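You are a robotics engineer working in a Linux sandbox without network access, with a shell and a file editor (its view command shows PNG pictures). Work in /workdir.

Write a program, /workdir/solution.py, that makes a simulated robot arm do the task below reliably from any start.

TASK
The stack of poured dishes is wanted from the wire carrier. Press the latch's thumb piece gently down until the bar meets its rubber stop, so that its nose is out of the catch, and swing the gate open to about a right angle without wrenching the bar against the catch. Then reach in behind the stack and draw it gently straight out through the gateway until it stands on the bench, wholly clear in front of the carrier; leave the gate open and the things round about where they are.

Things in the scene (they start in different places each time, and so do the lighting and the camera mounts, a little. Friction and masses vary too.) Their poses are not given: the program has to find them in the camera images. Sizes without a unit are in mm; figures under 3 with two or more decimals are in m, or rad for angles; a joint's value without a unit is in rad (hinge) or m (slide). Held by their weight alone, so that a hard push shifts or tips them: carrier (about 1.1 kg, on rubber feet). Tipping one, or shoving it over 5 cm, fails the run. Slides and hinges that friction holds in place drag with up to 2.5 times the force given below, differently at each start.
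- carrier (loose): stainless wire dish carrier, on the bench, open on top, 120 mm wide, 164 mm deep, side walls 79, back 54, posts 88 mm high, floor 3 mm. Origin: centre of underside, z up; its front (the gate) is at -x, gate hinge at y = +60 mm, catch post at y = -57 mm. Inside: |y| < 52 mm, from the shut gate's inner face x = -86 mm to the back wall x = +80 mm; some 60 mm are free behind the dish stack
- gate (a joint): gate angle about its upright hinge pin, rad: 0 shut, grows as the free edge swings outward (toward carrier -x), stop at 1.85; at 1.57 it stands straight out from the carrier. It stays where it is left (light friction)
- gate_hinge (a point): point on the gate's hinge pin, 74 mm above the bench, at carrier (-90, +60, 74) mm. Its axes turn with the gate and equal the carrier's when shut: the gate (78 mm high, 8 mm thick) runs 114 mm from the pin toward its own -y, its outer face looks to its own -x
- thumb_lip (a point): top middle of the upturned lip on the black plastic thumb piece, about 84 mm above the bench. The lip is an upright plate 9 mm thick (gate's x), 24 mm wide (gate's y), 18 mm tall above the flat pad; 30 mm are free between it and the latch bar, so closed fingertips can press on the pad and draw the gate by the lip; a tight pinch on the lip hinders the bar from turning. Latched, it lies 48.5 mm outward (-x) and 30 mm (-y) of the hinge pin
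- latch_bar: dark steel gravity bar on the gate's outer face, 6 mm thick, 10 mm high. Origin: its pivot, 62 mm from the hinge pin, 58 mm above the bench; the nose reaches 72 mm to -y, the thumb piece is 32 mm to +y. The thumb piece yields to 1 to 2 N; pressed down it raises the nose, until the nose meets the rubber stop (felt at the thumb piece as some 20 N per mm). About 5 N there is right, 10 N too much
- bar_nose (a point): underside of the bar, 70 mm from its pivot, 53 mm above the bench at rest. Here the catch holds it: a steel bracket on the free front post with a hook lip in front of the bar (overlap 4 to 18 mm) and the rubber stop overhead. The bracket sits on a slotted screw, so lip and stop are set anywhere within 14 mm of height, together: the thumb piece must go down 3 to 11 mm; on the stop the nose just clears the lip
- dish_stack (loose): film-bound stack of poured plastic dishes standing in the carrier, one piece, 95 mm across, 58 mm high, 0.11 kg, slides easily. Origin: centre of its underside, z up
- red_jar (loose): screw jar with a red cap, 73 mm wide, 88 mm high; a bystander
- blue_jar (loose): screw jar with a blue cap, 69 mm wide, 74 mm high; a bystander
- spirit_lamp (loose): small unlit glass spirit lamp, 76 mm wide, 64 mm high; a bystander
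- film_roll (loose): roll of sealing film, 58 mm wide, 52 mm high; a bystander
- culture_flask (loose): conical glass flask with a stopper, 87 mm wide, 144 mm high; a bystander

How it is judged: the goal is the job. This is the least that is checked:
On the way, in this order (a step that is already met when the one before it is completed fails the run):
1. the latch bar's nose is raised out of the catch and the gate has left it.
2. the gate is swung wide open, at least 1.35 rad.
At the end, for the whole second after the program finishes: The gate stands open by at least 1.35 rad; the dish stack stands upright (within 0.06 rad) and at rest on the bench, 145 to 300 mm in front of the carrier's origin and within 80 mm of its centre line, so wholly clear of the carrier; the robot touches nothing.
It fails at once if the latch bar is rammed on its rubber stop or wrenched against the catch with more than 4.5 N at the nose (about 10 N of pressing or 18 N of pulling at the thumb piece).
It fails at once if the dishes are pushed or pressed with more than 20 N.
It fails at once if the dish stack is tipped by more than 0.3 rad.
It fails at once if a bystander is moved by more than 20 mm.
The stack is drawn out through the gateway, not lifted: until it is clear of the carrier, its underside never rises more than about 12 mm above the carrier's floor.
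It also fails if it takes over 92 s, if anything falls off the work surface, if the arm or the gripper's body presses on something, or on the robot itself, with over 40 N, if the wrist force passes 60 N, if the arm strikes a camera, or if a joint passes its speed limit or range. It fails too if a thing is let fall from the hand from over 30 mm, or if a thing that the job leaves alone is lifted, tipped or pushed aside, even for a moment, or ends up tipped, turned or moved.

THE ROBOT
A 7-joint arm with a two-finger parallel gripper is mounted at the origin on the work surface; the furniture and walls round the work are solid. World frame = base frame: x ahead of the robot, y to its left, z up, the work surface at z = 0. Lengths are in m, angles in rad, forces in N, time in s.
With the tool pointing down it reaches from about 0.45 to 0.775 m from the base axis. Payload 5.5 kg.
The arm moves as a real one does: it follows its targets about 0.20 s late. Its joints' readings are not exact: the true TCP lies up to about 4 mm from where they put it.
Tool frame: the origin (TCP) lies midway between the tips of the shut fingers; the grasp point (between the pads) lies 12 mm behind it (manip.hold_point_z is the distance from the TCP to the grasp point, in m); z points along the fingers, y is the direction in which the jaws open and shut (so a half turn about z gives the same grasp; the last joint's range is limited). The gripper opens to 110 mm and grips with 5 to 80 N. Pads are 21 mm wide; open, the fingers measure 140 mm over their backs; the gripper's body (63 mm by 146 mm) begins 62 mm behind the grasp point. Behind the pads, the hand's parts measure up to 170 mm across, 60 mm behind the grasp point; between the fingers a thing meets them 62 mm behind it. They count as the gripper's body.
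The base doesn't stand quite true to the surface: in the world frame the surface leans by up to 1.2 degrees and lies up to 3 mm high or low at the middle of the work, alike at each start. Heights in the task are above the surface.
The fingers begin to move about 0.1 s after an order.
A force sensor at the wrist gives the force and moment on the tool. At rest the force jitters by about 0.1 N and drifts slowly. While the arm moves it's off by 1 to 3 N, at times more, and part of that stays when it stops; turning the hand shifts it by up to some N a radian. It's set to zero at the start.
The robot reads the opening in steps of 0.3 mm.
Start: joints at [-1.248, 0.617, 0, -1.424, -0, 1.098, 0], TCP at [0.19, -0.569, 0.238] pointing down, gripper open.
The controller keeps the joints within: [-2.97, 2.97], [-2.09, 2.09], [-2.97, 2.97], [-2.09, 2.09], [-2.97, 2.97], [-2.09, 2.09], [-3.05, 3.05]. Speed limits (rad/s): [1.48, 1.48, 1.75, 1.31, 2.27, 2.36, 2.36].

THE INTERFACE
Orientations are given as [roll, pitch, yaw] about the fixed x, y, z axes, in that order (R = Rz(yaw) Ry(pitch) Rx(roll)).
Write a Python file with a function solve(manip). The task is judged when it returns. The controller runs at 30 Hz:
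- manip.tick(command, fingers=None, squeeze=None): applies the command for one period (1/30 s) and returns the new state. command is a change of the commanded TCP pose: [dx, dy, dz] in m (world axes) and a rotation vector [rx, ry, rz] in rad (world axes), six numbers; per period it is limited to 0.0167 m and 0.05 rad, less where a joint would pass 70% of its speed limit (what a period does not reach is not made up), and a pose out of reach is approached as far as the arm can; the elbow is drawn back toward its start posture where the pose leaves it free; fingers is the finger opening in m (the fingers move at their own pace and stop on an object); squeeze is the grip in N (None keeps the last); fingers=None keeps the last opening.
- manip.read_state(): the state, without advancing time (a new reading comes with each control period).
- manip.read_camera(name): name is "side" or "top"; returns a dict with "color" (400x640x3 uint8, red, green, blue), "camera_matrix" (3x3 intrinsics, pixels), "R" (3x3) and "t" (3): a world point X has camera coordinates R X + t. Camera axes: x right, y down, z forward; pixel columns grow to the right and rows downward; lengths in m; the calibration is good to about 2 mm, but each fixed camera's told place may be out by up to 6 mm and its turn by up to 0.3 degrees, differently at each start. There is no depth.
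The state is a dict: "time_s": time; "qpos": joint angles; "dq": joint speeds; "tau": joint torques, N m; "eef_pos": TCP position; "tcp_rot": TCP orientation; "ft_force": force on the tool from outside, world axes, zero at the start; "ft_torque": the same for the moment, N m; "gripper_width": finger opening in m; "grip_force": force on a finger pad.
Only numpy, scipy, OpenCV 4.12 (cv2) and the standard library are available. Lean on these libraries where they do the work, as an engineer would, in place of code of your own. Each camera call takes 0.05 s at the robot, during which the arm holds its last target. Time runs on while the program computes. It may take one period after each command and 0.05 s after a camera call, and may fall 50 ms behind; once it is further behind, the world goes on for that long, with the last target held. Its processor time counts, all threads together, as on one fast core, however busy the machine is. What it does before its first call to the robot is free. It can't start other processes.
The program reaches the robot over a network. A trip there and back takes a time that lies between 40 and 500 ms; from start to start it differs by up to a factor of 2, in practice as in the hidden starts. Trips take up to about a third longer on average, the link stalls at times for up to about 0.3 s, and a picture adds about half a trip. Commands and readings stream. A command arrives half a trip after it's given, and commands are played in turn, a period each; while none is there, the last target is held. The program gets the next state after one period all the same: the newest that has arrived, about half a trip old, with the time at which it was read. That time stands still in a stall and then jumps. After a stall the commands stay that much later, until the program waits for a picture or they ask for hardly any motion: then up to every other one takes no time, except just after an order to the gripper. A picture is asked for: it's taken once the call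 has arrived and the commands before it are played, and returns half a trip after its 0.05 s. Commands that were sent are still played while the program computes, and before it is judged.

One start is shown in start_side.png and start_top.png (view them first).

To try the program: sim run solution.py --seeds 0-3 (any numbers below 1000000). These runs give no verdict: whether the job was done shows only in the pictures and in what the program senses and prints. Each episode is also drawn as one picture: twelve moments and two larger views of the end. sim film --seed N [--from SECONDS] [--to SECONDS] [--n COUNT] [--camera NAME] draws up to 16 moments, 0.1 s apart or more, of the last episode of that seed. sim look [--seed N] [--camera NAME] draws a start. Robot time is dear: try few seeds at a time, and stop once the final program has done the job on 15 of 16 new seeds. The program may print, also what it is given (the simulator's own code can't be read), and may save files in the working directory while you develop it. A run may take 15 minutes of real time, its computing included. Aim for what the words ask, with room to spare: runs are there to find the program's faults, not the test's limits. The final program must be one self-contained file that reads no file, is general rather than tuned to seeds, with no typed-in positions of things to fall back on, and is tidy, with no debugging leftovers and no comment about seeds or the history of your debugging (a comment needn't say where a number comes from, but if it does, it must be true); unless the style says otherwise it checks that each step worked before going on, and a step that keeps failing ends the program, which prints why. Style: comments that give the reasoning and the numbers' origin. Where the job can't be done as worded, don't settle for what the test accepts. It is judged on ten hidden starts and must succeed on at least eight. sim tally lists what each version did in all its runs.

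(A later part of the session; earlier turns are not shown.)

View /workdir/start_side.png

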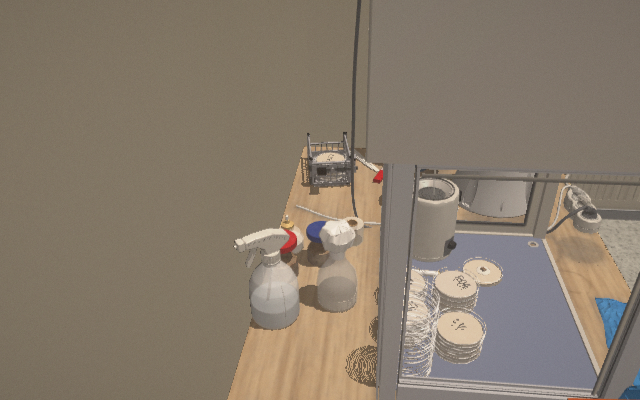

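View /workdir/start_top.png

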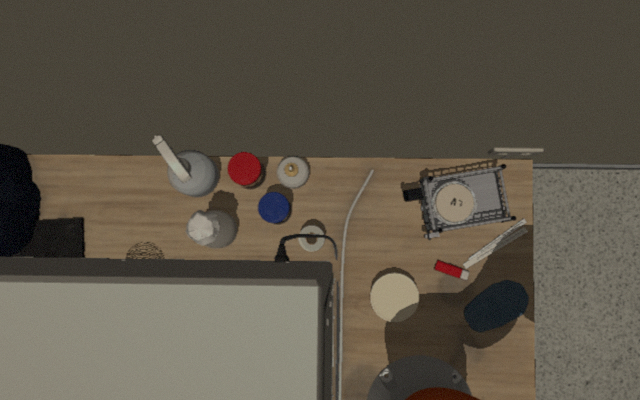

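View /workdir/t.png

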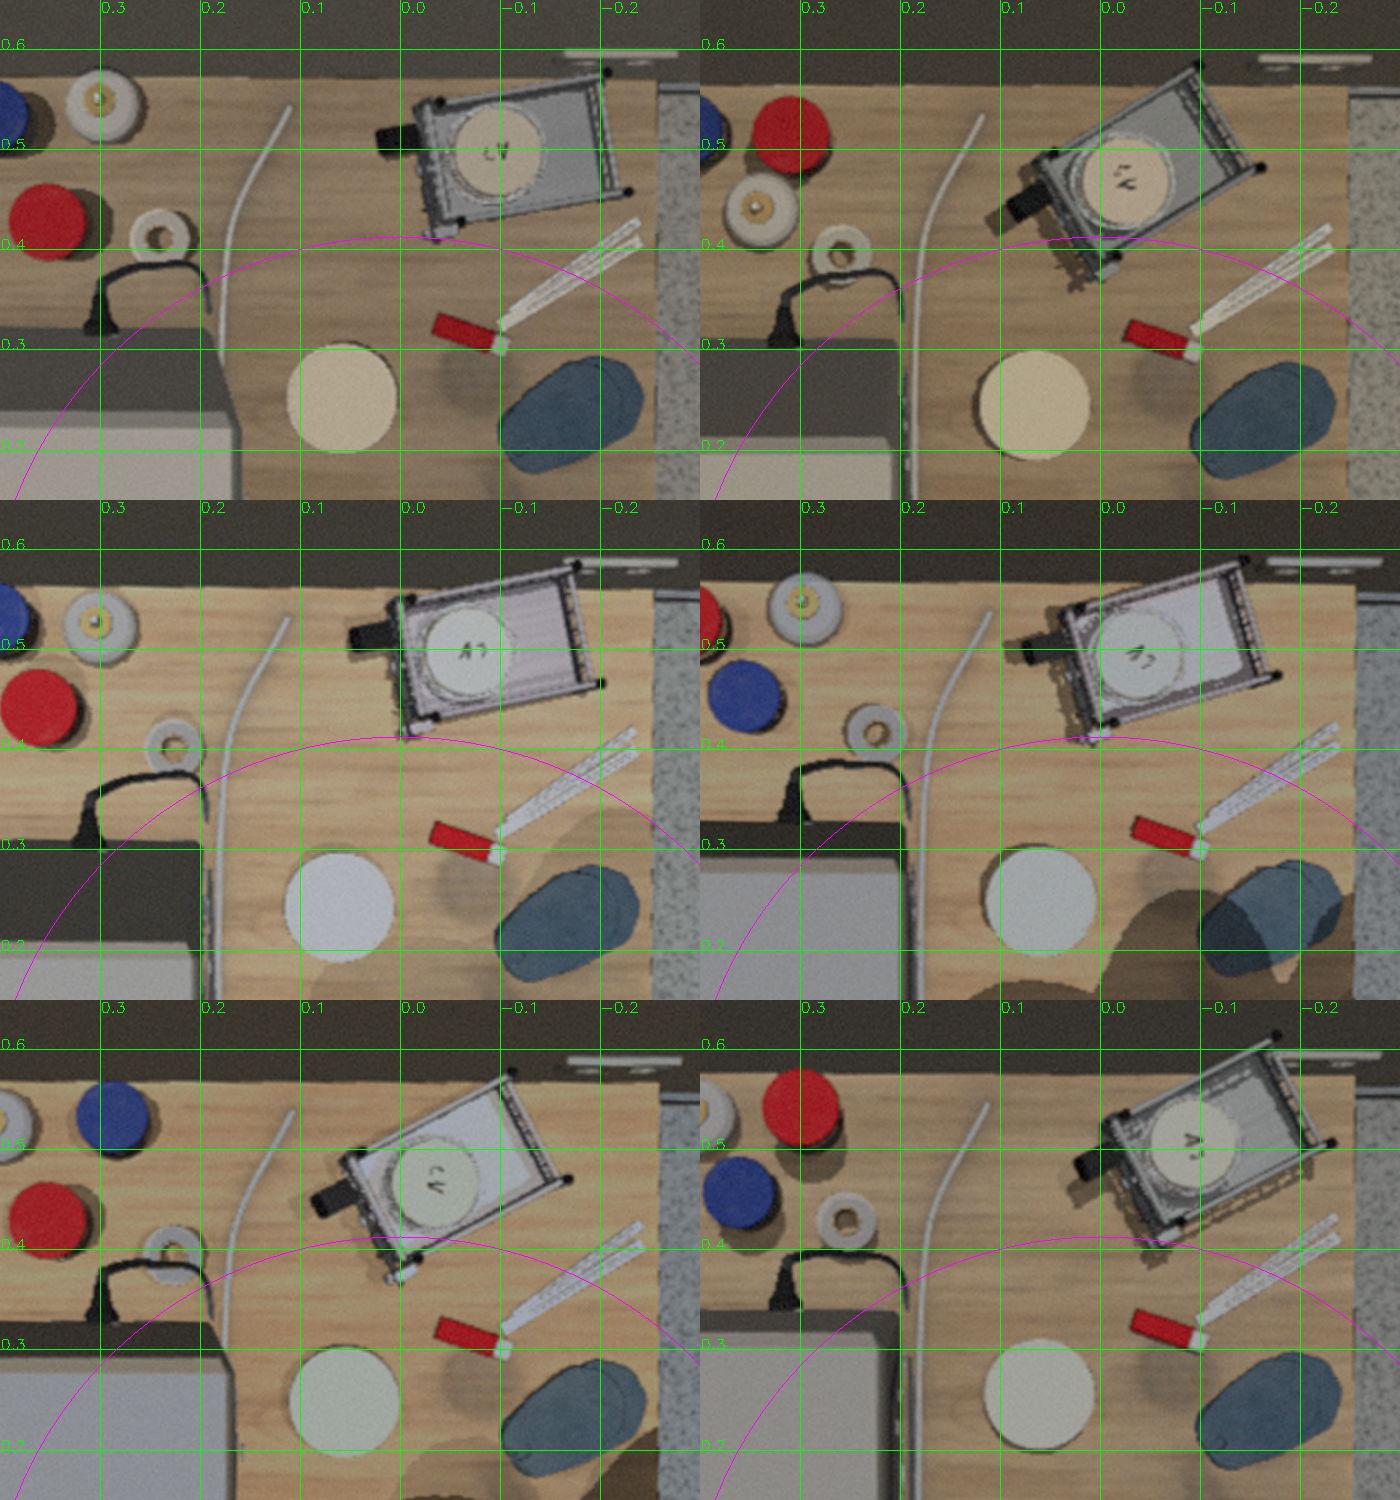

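```bash
cd /workdir; cat > perc.py <<'E'
import cv2, numpy as np
from scipy import ndimage, optimize
POST_H=0.088
CAPS=np.array([[-.079,.057],[-.079,-.057],[.079,.057],[.079,-.057]])
def rot2(a): return np.array([[np.cos(a),-np.sin(a)],[np.sin(a),np.cos(a)]])
def project(cam,P):
    p=(P@cam['R'].T+cam['t'])@cam['camera_matrix'].T
    return p[...,:2]/p[...,2:]
def sample(cam,img,P):
    uv=project(cam,P)
    return ndimage.map_coordinates(img,[uv[...,1],uv[...,0]],order=1,mode='nearest')
def place(pose,pts):
    pts=np.asarray(pts,float); out=pts.copy()
    out[...,:2]=pts[...,:2]@rot2(pose[2]).T+pose[:2]
    return out
def logimg(cam): return np.log(cam['color'].astype('f4').mean(2)+8)
def find(cam):
    L=logimg(cam)
    # cap: dark spot against most of its ring
    blur=cv2.GaussianBlur(L,(0,0),0.8)
    ring=np.stack([ndimage.shift(blur,(4*np.sin(a),4*np.cos(a)),order=1,mode='nearest') for a in np.arange(8)*np.pi/4])
    spot=np.clip(np.sort(ring,0)[2]-blur,0,0.5)
    spot=cv2.dilate(spot,np.ones((3,3)))
    dark=np.clip(cv2.medianBlur(L,5)*-1+cv2.blur(L,(31,31)),0,0.5)
    s=0.002
    gx,gy=np.arange(0.2,0.8,s),np.arange(-0.6,0.6,s)
    X,Y=np.meshgrid(gx,gy,indexing='ij')
    S=sample(cam,spot,np.dstack([X,Y,X*0+POST_H])).astype('f4')
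    D=sample(cam,dark,np.dstack([X,Y,X*0+0.07])).astype('f4')
    res=[]
    for yaw in np.radians(np.arange(0,360,1.5)):
        sc=0
        for m,p in [(S,c) for c in CAPS]+[(D,(-.125,.03))]:
            d=np.round(rot2(yaw)@p/s).astype(int)
            sc=sc+np.roll(m,-d,(0,1))
        i=np.unravel_index(sc.argmax(),sc.shape)
        res.append((sc[i],gx[i[0]],gy[i[1]],yaw))
    res=np.array(res); b=res[res[:,0].argmax()]
    other=res[np.abs((res[:,3]-b[3]+np.pi)%(2*np.pi)-np.pi)>0.15][:,0].max()
    pose=b[1:]
    caps=np.c_[CAPS,np.full(4,POST_H)]
    a=np.arange(12)*np.pi/6
    def disc(r): return np.c_[r*np.cos(a),r*np.sin(a),0*a]
    core=(caps[:,None]+np.r_[disc(.001),disc(.0028)]); 
    def cost(p): return sample(cam,L,place(p*[1e-3,1e-3,1e-2],core)).mean()
    p0=pose/[1e-3,1e-3,1e-2]
    r=optimize.minimize(cost,p0,method='Nelder-Mead',options=dict(initial_simplex=p0+np.r_[np.zeros((1,3)),np.eye(3)*1.5],xatol=.02,fatol=1e-5))
    return r.x*[1e-3,1e-3,1e-2],b[0],other
if __name__=='__main__':
    import pickle,glob,os,time
    fs=sorted(glob.glob('data/cap_*.pkl'),key=os.path.getmtime)
    I=[];acc=0;accs=0
    for f in fs:
        d=pickle.load(open(f,'rb'))
        for c in d['top'][:2]:
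            t=time.process_time(); p,b,o=find(c); print(np.round(p[:2]*1000,1),np.round(np.degrees(p[2])-360,2),'%.2f %.2f'%(b,o),'%.2fs'%(time.process_time()-t))
        X,Y=np.meshgrid(np.arange(-.17,.11,.0005),np.arange(.1,-.1,-.0005))
        uv=project(c,place(p,np.dstack([X,Y,X*0+.08]))).astype('f4')
        im=cv2.remap(c['color'],uv[...,0],uv[...,1],cv2.INTER_CUBIC); acc=acc+im.astype(float)/len(fs)
        im=im.copy()
        for q in CAPS: cv2.circle(im,(int((q[0]+.17)/.0005),int((.1-q[1])/.0005)),10,(0,255,0),1)
        cv2.rectangle(im,(int((-.143+.17)/.0005),int((.1-.042)/.0005)),(int((-.104+.17)/.0005),int((.1-.018)/.0005)),(0,255,0),1)
        I.append(im)
    I+= [acc.astype('u1')]*2
    cv2.imwrite('t.png',np.vstack([np.hstack(I[i:i+3]) for i in (0,3,6,9)])[...,::-1])
E
python3 perc.py
```

View /workdir/t.png

```text
[ 495.5 -112.2] -80.0 2.50 2.01 0.48s
[ 495.5 -112. ] -79.95 2.50 2.01 0.34s
[482.8 -40.7] -58.63 2.50 2.04 0.34s
[482.8 -40.8] -58.56 2.50 2.03 0.33s
[ 478.6 -109.5] -77.98 2.50 2.03 0.33s
[ 478.2 -109.4] -77.76 2.50 2.02 0.34s
[ 466.6 -120.4] -67.02 2.44 2.02 0.34s
[ 466.7 -120.6] -67.04 2.45 2.02 0.33s
[500.8 -86.6] -78.57 2.50 2.00 0.32s
[500.9 -86.6] -78.55 2.50 2.00 0.32s
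[499.6 -60.6] -73.72 2.50 2.02 0.34s
[499.6 -60.5] -73.81 2.50 2.02 0.31s
[ 489.3 -108.2] -71.45 2.50 2.02 0.33s
[ 489.5 -108.3] -71.6 2.50 2.01 0.34s
[495.1 -52.9] -74.73 2.50 2.20 0.33s
[494.9 -53.2] -74.65 2.50 2.26 0.31s
[476.8 -47.2] -61.78 2.50 2.02 0.35s
[477.3 -47.5] -62.06 2.50 2.02 0.33s
[ 510.6 -108. ] -62.42 2.50 2.00 0.32s
[ 510.4 -108. ] -62.65 2.50 2.00 0.31s
```

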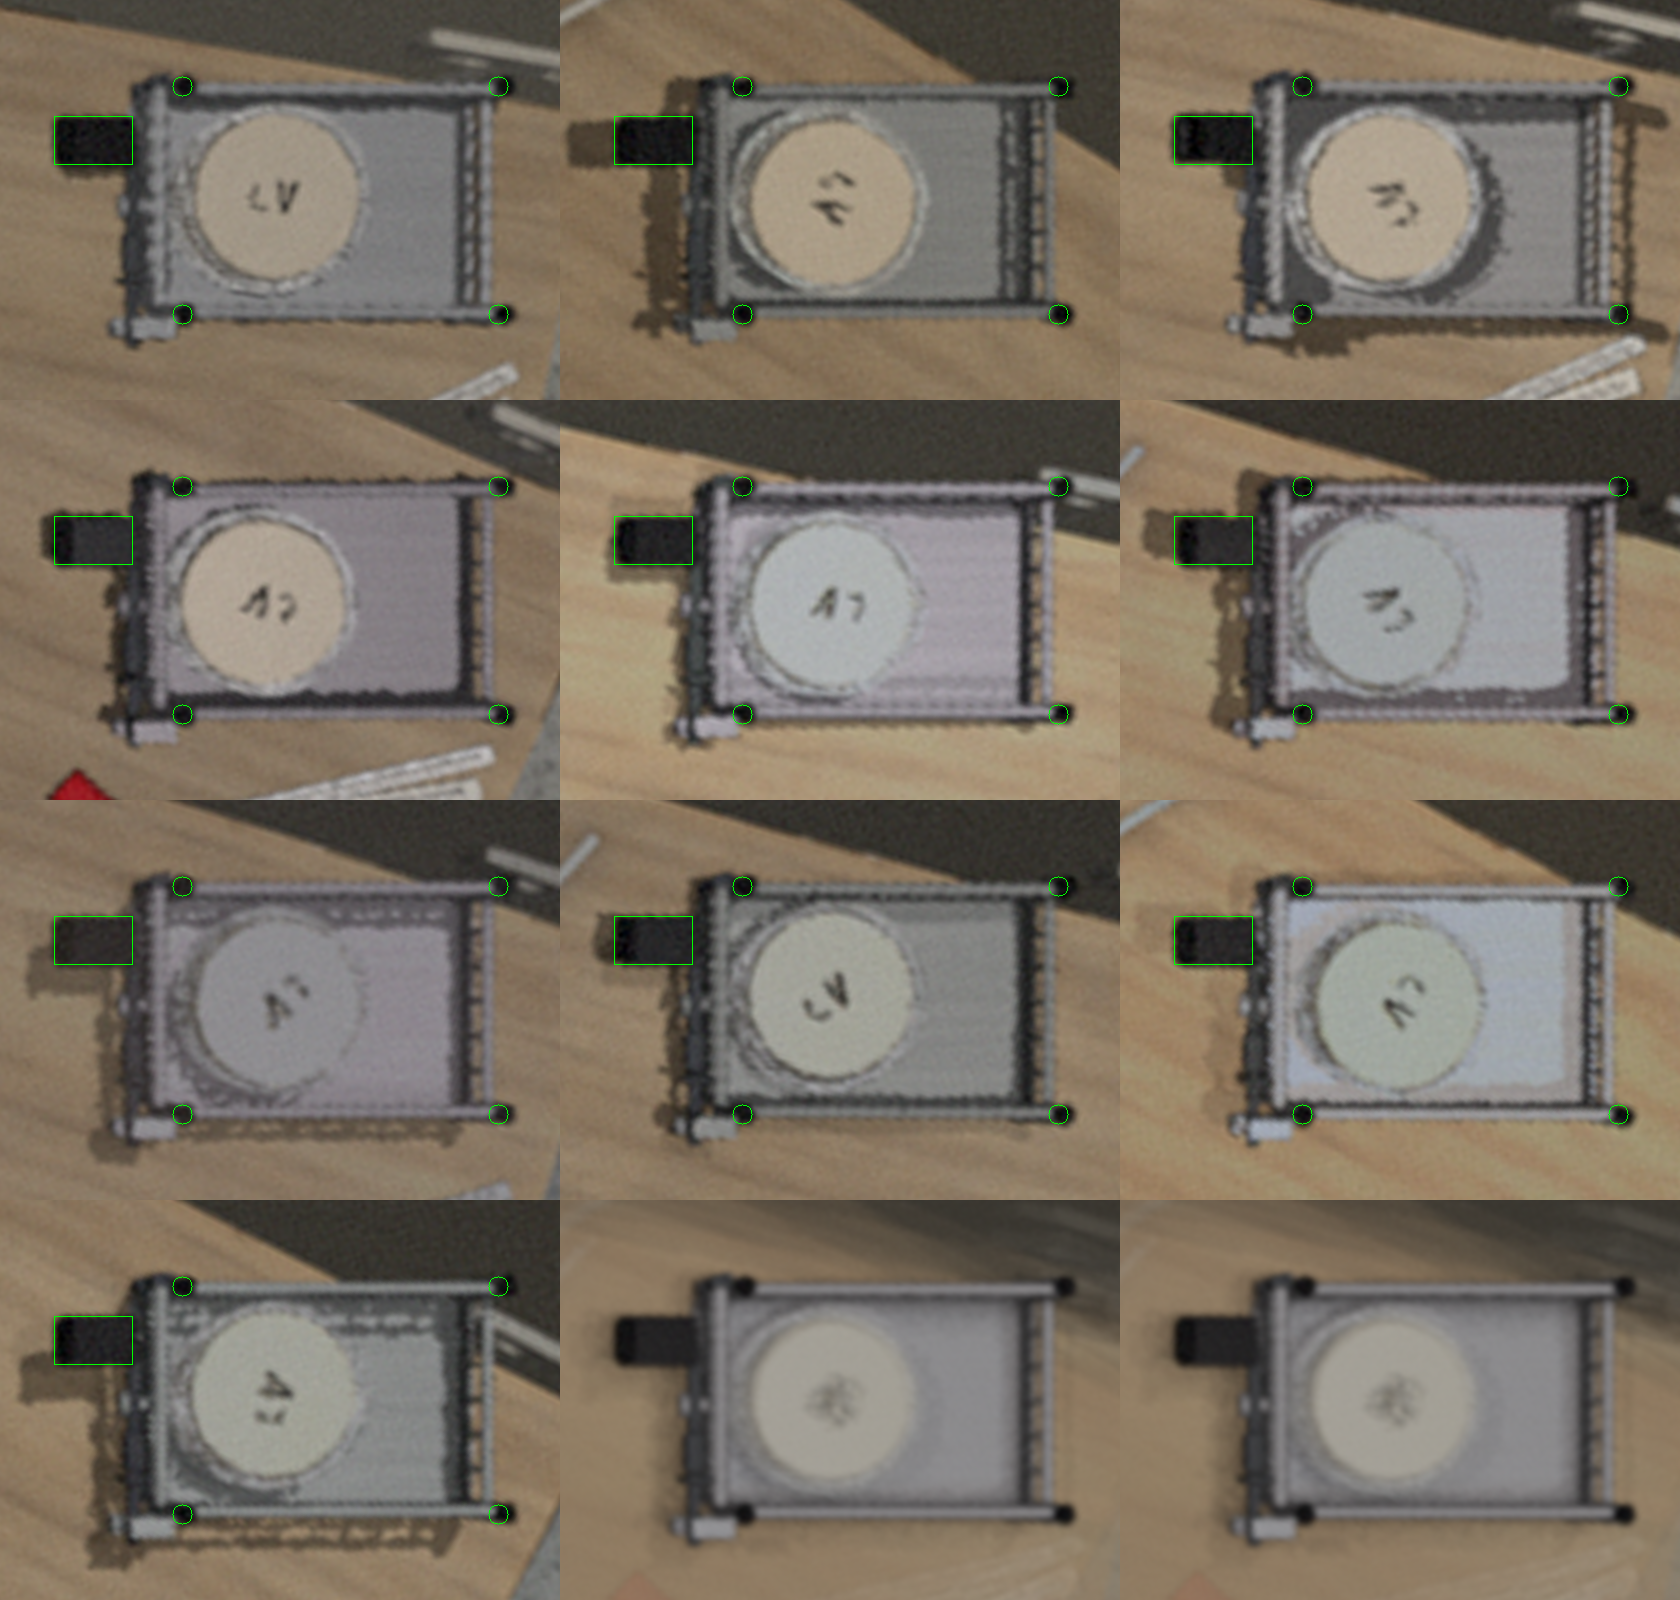

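```bash
cd /workdir; cat > exp_body.py <<'E'
import pickle
from scipy.spatial.transform import Rotation as Rot
def down(yaw): return Rot.from_euler('xyz',[np.pi,0,yaw])
class Arm:
    def __init__(s,m):
        s.m=m; s.st=m.read_state(); s.p=s.st['eef_pos'].copy(); s.R=Rot.from_euler('xyz',s.st['tcp_rot']); s.log=[]; s.tag=''
    def step(s,p=None,R=None,**k):
        p=s.p if p is None else p; R=s.R if R is None else R
        s.st=s.m.tick(np.r_[p-s.p,(R*s.R.inv()).as_rotvec()],**k); s.p=np.array(p); s.R=R
        s.log.append(dict(s.st,cmd=s.p.copy(),tag=s.tag))
    def wait(s,t,**k):
        for _ in range(int(t*30)): s.step(**k)
    def move(s,p,T,rv=(0,0,0)):
        p0,R0=s.p,s.R; n=int(T*30)
        for i in range(1,n+1):
            u=i/n; u=u*u*(3-2*u); s.step(p0+u*(p-p0),Rot.from_rotvec(np.array(rv)*u)*R0)
def solve(m):
    cam=m.read_camera('top'); pose,_,_=find(cam); print(pose)
    a=Arm(m); pics=[cam,m.read_camera('side')]
    try:
        a.step(fingers=0.0,squeeze=20)
        a.tag='go'
        P=lambda x,y,z: place(pose,[x,y,z])
        a.move(P(-.175,.03,.24),4,(0,0,pose[2]-a.st['tcp_rot'][2]))
        a.move(P(-.175,.03,.12),1.5); a.wait(1)
        print(a.st, a.p)
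        pics+= [m.read_camera('side'),m.read_camera('top')]
        a.step(fingers=.05); a.wait(1.5)
        pics+= [m.read_camera('side'),m.read_camera('top')]
        a.step(fingers=0); a.wait(1.5)
        a.tag='down'
        a.move(P(-.18,.03,.012),2); a.wait(1)
        f0=a.st['ft_force'].copy(); a.tag='touch'
        for i in range(450):
            a.step(a.p-[0,0,.0015/30])
            if a.st['ft_force'][2]-f0[2]>4: break
        a.tag='hold';a.wait(1.5); print(a.st,a.p)
        pics+= [m.read_camera('side'),m.read_camera('top')]
        a.tag='back'
        for i in range(6):
            a.move(a.p+[0,0,.0002],.1); a.wait(.7)
        a.move(P(-.18,.03,.075),1.5); a.wait(1)
        f0=a.st['ft_force'].copy(); a.tag='lip'; d=P(1,0,0)-P(0,0,0)
        for i in range(600):
            a.step(a.p+d*.002/30)
            if (f0-a.st['ft_force'])@d>3: break
        a.tag='hold2';a.wait(1.5); print(a.st,a.p, rot2(-pose[2])@(a.st['eef_pos'][:2]-pose[:2]))
        pics+= [m.read_camera('side'),m.read_camera('top')]
        a.move(a.p-d*.005,1); a.wait(1)
    finally:
        pickle.dump((pose,a.log,pics),open('/workdir/data/exp.pkl','wb'))
E
(sed '/^if __name__/,$d' perc.py; cat exp_body.py) > exp.py; sim run exp.py --seeds 0; python3 -c "import matplotlib; print(matplotlib.__version__)"
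```

```text
seed 0: ran (52.34 s, 0.07 s of it while the program computed)
  peaks (forces smoothed over 0.04 s; joint_speed as a share of its limit): {'wrist_N': 35.85, 'joint_speed': 0.29}
  printed:
    [ 0.49547457 -0.11224727  4.88694228]
    {'time_s': 7.1917, 'qpos': array([-0.03694869,  0.61171558,  0.21649752, -1.828293  , -0.18547706,
            0.72129361, -1.464153  ]), 'dq': array([ 0.05110183, -0.00751138, -0.06628797, -0.00097154,  0.05768525,
           -0.00665327, -0.04700295]), 'tau': array([-3.90855368e-01, -5.30909882e+01,  3.03527750e+00,  1.79657437e+01,
           -5.64202530e-01, -4.09712350e-03,  9.95370704e-03]), 'eef_pos': array([0.49462124, 0.06530443, 0.11999653]), 'tcp_rot': array([ 3.14156580e+00,  1.59349334e-03, -1.39624434e+00]), 'ft_force': array([-0.4632208 , -0.66449812, -0.00941522]), 'ft_torque': array([-0.04017904,  0.02892064,  0.00099736]), 'grip_force': 0.0, 'gripper_width': 0.000504} [0.49462676 0.06530351 0.12      ]
    {'time_s': 25.5417, 'qpos': array([ 1.38522889e-01,  8.49454134e-01,  2.37740566e-03, -1.81562925e+00,
           -4.34571234e-04,  4.76885498e-01, -1.60487044e+00]), 'dq': array([ 7.09872312e-05, -5.40215217e-04,  9.30926126e-04, -1.18661803e-03,
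           -6.23477338e-04,  1.20710391e-04, -1.40733017e-03]), 'tau': array([-3.16860091e-02, -4.47814033e+01, -5.42626071e-01,  1.18049674e+01,
           -3.11566090e-01, -2.44249309e+00,  7.19053326e-03]), 'eef_pos': array([ 0.49378381,  0.07022652, -0.00157426]), 'tcp_rot': array([ 3.14127272e+00,  1.59773762e-03, -1.39624310e+00]), 'ft_force': array([-9.14278393, -2.33690785, 34.66034538]), 'ft_torque': array([-0.30838297,  1.74366377, -0.0065194 ]), 'grip_force': 17.376940402009495, 'gripper_width': 0.000504} [ 0.49375841  0.07022753 -0.0021    ]
    {'time_s': 48.1, 'qpos': array([ 8.71925404e-02,  6.90506312e-01,  1.89591406e-03, -1.82982294e+00,
            1.27192332e-03,  6.21239616e-01, -1.65809551e+00]), 'dq': array([ 9.56977143e-04, -1.54164806e-03,  8.41364393e-06,  1.07458304e-03,
           -7.60742185e-04,  4.86910772e-04,  6.44612457e-04]), 'tau': array([-2.79977804e+00, -5.49952865e+01, -3.52737561e+00,  1.55800180e+01,
           -1.25531176e+00,  1.27854656e-01,  8.92247178e-03]), 'eef_pos': array([0.49832788, 0.04485112, 0.07503142]), 'tcp_rot': array([-3.14139987e+00,  1.93847242e-03, -1.39587709e+00]), 'ft_force': array([-0.38033873,  4.58774226,  0.66620107]), 'ft_torque': array([1.01165552, 0.03082698, 0.01344984]), 'grip_force': 2.646829492296092, 'gripper_width': 0.000504} [0.49829694 0.04449132 0.075     ] [-0.15421563  0.03009295]
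seed 0 drawn, picture: /workdir/pics/film_11_0.png
1 run
Traceback (most recent call last):
  File "<string>", line 1, in <module>
    import matplotlib; print(matplotlib.__version__)
    ^^^^^^^^^^^^^^^^^
ModuleNotFoundError: No module named 'matplotlib'
```

View /workdir/pics/film_11_0.png

```bash
cd /workdir; cat > plot.py <<'E'
import cv2,numpy as np
COL=[(0,0,220),(0,150,0),(220,0,0),(0,0,0),(200,0,200)]
def plot(t,panels,fn,tags=None,W=1600,H=260):
    out=[]
    t=np.array(t)
    for name,Y in panels:
        Y=np.array(Y,float); Y=Y.reshape(len(t),-1); im=np.full((H,W,3),255,'u1')
        lo,hi=np.nanmin(Y),np.nanmax(Y); hi+=1e-9
        fx=lambda t_:(60+(t_-t[0])/(t[-1]-t[0])*(W-70)); fy=lambda y:H-15-(y-lo)/(hi-lo)*(H-30)
        for y in np.linspace(lo,hi,7):
            cv2.line(im,(60,int(fy(y))),(W,int(fy(y))),(225,)*3); cv2.putText(im,'%.2f'%y,(0,int(fy(y))+4),0,.4,(0,0,0))
        for x in np.arange(np.ceil(t[0]),t[-1],max(1,int((t[-1]-t[0])/25))):
            cv2.line(im,(int(fx(x)),0),(int(fx(x)),H),(235,)*3); cv2.putText(im,'%d'%x,(int(fx(x)),H-2),0,.4,(0,0,0))
        if tags is not None:
            for i in range(1,len(t)):
                if tags[i]!=tags[i-1]: cv2.line(im,(int(fx(t[i])),0),(int(fx(t[i])),H),(0,170,255)); cv2.putText(im,tags[i],(int(fx(t[i])),25+10*(i%3)),0,.4,(0,100,200))
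        for k in range(Y.shape[1]): cv2.polylines(im,[np.c_[fx(t),fy(Y[:,k])].astype('i4')],False,COL[k%5],1,cv2.LINE_AA)
        cv2.putText(im,name,(70,12),0,.5,(0,0,0)); out.append(im)
    cv2.imwrite(fn,np.vstack(out))
E
cat > an.py <<'E'
import pickle,cv2,numpy as np
from plot import plot
np.set_printoptions(precision=3,suppress=True,linewidth=200)
pose,L,pics=pickle.load(open('data/exp.pkl','rb'))
g=lambda k:np.array([l[k] for l in L])
t=g('time_s')
plot(t,[('F',np.clip(g('ft_force'),-5,5)),('M',np.clip(g('ft_torque'),-.5,.5)),('err',np.clip(1000*(g('eef_pos')-g('cmd')),-2,2)),('grip',g('grip_force')),('w',g('gripper_width')*1000)],'p.png',list(g('tag')))
for tag in('hold','hold2'):
  i=list(g('tag')).index(tag)
  for l in L[i-8:i+16]: print(l['time_s'],l['cmd']*1000,l['eef_pos']*1000,l['ft_force'],l['grip_force'])
for i,l in enumerate(L):
  if l['tag']=='back' and i%8==0 and l['cmd'][2]<0.001: print(l['time_s'],l['cmd']*1000,l['eef_pos']*1000,l['ft_force'])
S=[cv2.resize(p['color'][60:230,260:390],None,fx=4,fy=4,interpolation=cv2.INTER_CUBIC) for p in pics[2::2]]
T=[cv2.resize(p['color'][110:280,330:460],None,fx=4,fy=4,interpolation=cv2.INTER_CUBIC) for p in pics[3::2]]
cv2.imwrite('s.png',np.vstack([np.hstack(S),np.hstack(T)])[...,::-1])
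E
python3 an.py
```

View /workdir/p.png

View /workdir/s.png

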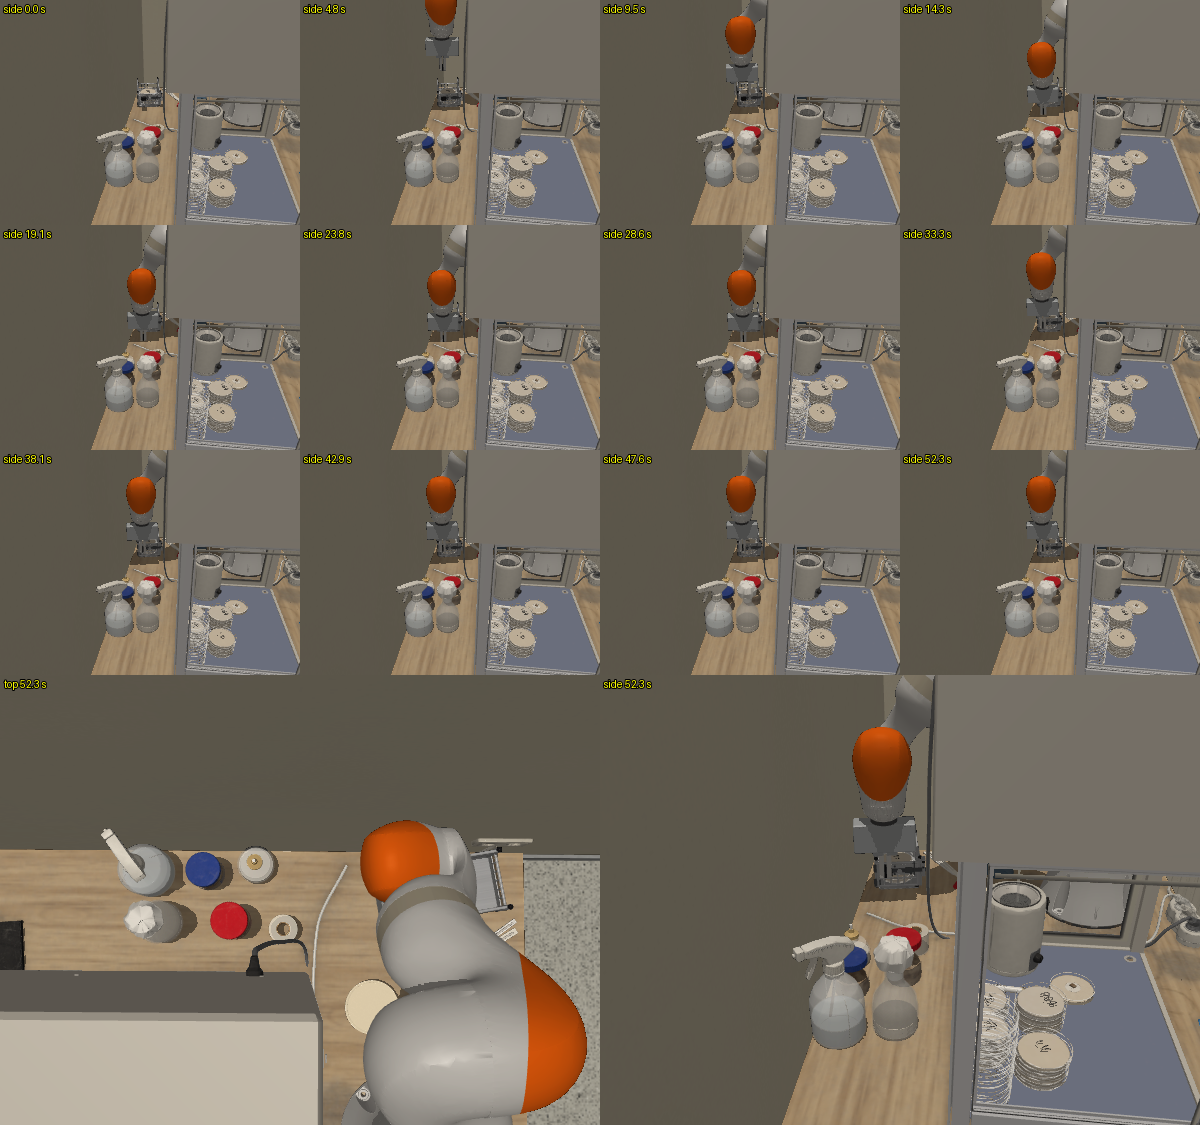

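```text
23.8083 [493.758  70.228  -1.75 ] [493.762  70.227  -1.16 ] [-0.399 -0.943  0.067] 0.0
23.8417 [493.758  70.228  -1.8  ] [493.759  70.225  -1.212] [-0.314 -0.98   0.184] 0.0
23.875 [493.758  70.228  -1.85 ] [493.76   70.227  -1.261] [-0.387 -0.969  0.402] 0.0
23.9083 [493.758  70.228  -1.9  ] [493.76   70.226  -1.311] [-0.25  -1.092  0.007] 0.0
23.9417 [493.758  70.228  -1.95 ] [493.759  70.226  -1.362] [-0.126 -0.875  0.107] 0.0
23.975 [493.758  70.228  -2.   ] [493.76   70.227  -1.411] [-0.434 -1.067 -0.209] 0.0
24.0083 [493.758  70.228  -2.05 ] [493.761  70.227  -1.456] [-1.542 -1.153  3.979] 1.9131702674894768
24.0417 [493.758  70.228  -2.1  ] [493.761  70.224  -1.466] [-2.01  -1.163  6.79 ] 3.506301525322897
24.075 [493.758  70.228  -2.1  ] [493.764  70.226  -1.476] [-2.515 -1.183  9.117] 4.7651774382620715
24.1083 [493.758  70.228  -2.1  ] [493.764  70.224  -1.487] [-3.216 -1.314 12.06 ] 6.0832437536055295
24.1417 [493.758  70.228  -2.1  ] [493.764  70.226  -1.498] [-3.968 -1.581 14.698] 7.408838700011984
24.175 [493.758  70.228  -2.1  ] [493.769  70.225  -1.506] [-4.642 -1.554 17.326] 8.7166825678014
24.2083 [493.758  70.228  -2.1  ] [493.769  70.225  -1.518] [-5.263 -1.715 19.867] 10.040491152649338
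24.2417 [493.758  70.228  -2.1  ] [493.773  70.223  -1.527] [-5.807 -1.967 22.568] 11.345985737780211
24.275 [493.758  70.228  -2.1  ] [493.775  70.224  -1.537] [-6.538 -2.005 25.143] 12.664821863618272
24.3083 [493.758  70.228  -2.1  ] [493.774  70.225  -1.549] [-7.288 -2.154 27.693] 13.94149277559336
24.3417 [493.758  70.228  -2.1  ] [493.775  70.223  -1.557] [-7.745 -2.368 29.721] 14.935082021002017
24.375 [493.758  70.228  -2.1  ] [493.779  70.224  -1.561] [-8.163 -2.207 31.072] 15.631657199839992
24.4083 [493.758  70.228  -2.1  ] [493.78   70.224  -1.566] [-8.454 -2.161 32.165] 16.14535262429399
24.4417 [493.758  70.228  -2.1  ] [493.78   70.224  -1.568] [-8.62  -2.293 32.952] 16.507146067051508
24.475 [493.758  70.228  -2.1  ] [493.782  70.225  -1.57 ] [-8.846 -2.343 33.341] 16.760165558553126
24.5083 [493.758  70.228  -2.1  ] [493.78   70.224  -1.572] [-8.852 -2.493 33.771] 16.936641710999538
24.5417 [493.758  70.228  -2.1  ] [493.78   70.226  -1.573] [-8.896 -2.324 33.873] 17.064181550304056
24.575 [493.758  70.228  -2.1  ] [493.783  70.226  -1.573] [-8.964 -2.399 34.053] 17.15361664246302
46.3667 [498.216  44.951  75.   ] [498.078  45.721  75.001] [-0.481 -0.751 -0.188] 0.0
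46.4 [498.227  44.885  75.   ] [498.09   45.653  75.001] [-0.47  -0.712 -0.111] 0.0002749351282488222
46.4333 [498.239  44.82   75.   ] [498.103  45.599  75.002] [-0.52   0.004 -0.141] 0.37281686277282233
46.4667 [498.251  44.754  75.   ] [498.116  45.563  75.005] [-0.382  0.479 -0.11 ] 0.6409825787704904
46.5 [498.262  44.688  75.   ] [498.125  45.531  75.006] [-0.954  0.85  -0.067] 0.885623625605092
46.5333 [498.274  44.623  75.   ] [498.134  45.501  75.009] [-0.886  1.288  0.133] 1.1444103276016904
46.5667 [498.285  44.557  75.   ] [498.143  45.468  75.009] [-0.908  2.08   0.546] 1.4368620050549907
46.6 [498.297  44.491  75.   ] [498.154  45.441  75.011] [-0.871  2.4    0.489] 1.7379571650417347
46.6333 [498.297  44.491  75.   ] [498.162  45.415  75.012] [-0.891  3.15   0.706] 2.041724127775524
46.6667 [498.297  44.491  75.   ] [498.173  45.388  75.017] [-1.06   3.84   0.674] 2.3498174451378873
46.7 [498.297  44.491  75.   ] [498.182  45.363  75.018] [-1.099  4.537  0.853] 2.6614583061018493
46.7333 [498.297  44.491  75.   ] [498.19   45.335  75.021] [-1.025  3.907  0.674] 2.352769260687637
46.7667 [498.297  44.491  75.   ] [498.213  45.269  75.023] [-0.933  4.126  0.739] 2.483986819788697
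46.8 [498.297  44.491  75.   ] [498.231  45.201  75.023] [-0.756  4.175  0.65 ] 2.4940417824836913
46.8333 [498.297  44.491  75.   ] [498.25   45.136  75.025] [-0.742  4.165  0.734] 2.4916741936613107
46.8667 [498.297  44.491  75.   ] [498.265  45.072  75.027] [-0.529  4.293  0.544] 2.487906732931151
46.9 [498.297  44.491  75.   ] [498.28   45.011  75.027] [-0.469  4.103  0.605] 2.4839757912559435
46.9333 [498.297  44.491  75.   ] [498.291  44.963  75.027] [-0.438  4.262  0.693] 2.482791664733668
46.9667 [498.297  44.491  75.   ] [498.3    44.924  75.029] [-0.565  4.235  0.588] 2.4849615196581
47.0 [498.297  44.491  75.   ] [498.307  44.899  75.029] [-0.55   4.29   0.721] 2.485544311639387
47.0333 [498.297  44.491  75.   ] [498.31   44.877  75.028] [-0.484  4.309  0.666] 2.486909069266403
47.0667 [498.297  44.491  75.   ] [498.313  44.862  75.028] [-0.595  4.224  0.539] 2.4869492670404725
47.1 [498.297  44.491  75.   ] [498.314  44.854  75.028] [-0.491  4.296  0.649] 2.488569144916255
47.1333 [498.297  44.491  75.   ] [498.317  44.844  75.029] [-0.481  4.293  0.562] 2.488615173351718
26.5 [493.758  70.228  -1.9  ] [493.782  70.225  -1.575] [-9.171 -2.36  34.654]
26.7667 [493.758  70.228  -1.9  ] [493.744  70.22   -1.538] [-7.185 -2.216 25.637]
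26.9167 [493.758  70.228  -1.9  ] [493.744  70.22   -1.534] [-7.015 -2.121 24.847]
27.3 [493.758  70.228  -1.7  ] [493.744  70.22   -1.533] [-6.854 -2.1   24.595]
27.5667 [493.758  70.228  -1.7  ] [493.738  70.223  -1.5  ] [-4.894 -1.872 16.405]
27.8333 [493.758  70.228  -1.7  ] [493.737  70.221  -1.491] [-4.507 -1.611 14.237]
28.1 [493.758  70.228  -1.5  ] [493.737  70.22   -1.492] [-4.22  -1.695 14.141]
28.3667 [493.758  70.228  -1.5  ] [493.73   70.22   -1.454] [-2.085 -1.376  4.687]
28.6333 [493.758  70.228  -1.5  ] [493.727  70.219  -1.451] [-1.613 -1.279  3.748]
28.9 [493.758  70.228  -1.3  ] [493.733  70.22   -1.449] [-1.609 -1.382  3.595]
29.1667 [493.758  70.228  -1.3  ] [493.762  70.227  -1.33 ] [-0.381 -1.196 -0.224]
29.4333 [493.758  70.228  -1.3  ] [493.76   70.227  -1.3  ] [-0.461 -1.145 -0.09 ]
29.7 [493.758  70.228  -1.1  ] [493.759  70.23   -1.296] [-0.349 -1.11  -0.232]
29.9667 [493.758  70.228  -1.1  ] [493.761  70.229  -1.131] [-0.363 -0.827  0.04 ]
30.15 [493.758  70.228  -1.1  ] [493.76   70.227  -1.103] [-0.501 -1.107 -0.023]
30.5 [493.758  70.228  -0.9  ] [493.758  70.227  -1.099] [-0.342 -0.988 -0.079]
30.7667 [493.758  70.228  -0.9  ] [493.762  70.228  -0.959] [-0.509 -0.97   0.022]
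31.0333 [493.758  70.228  -0.9  ] [493.761  70.227  -0.902] [-0.56  -0.998  0.063]
```

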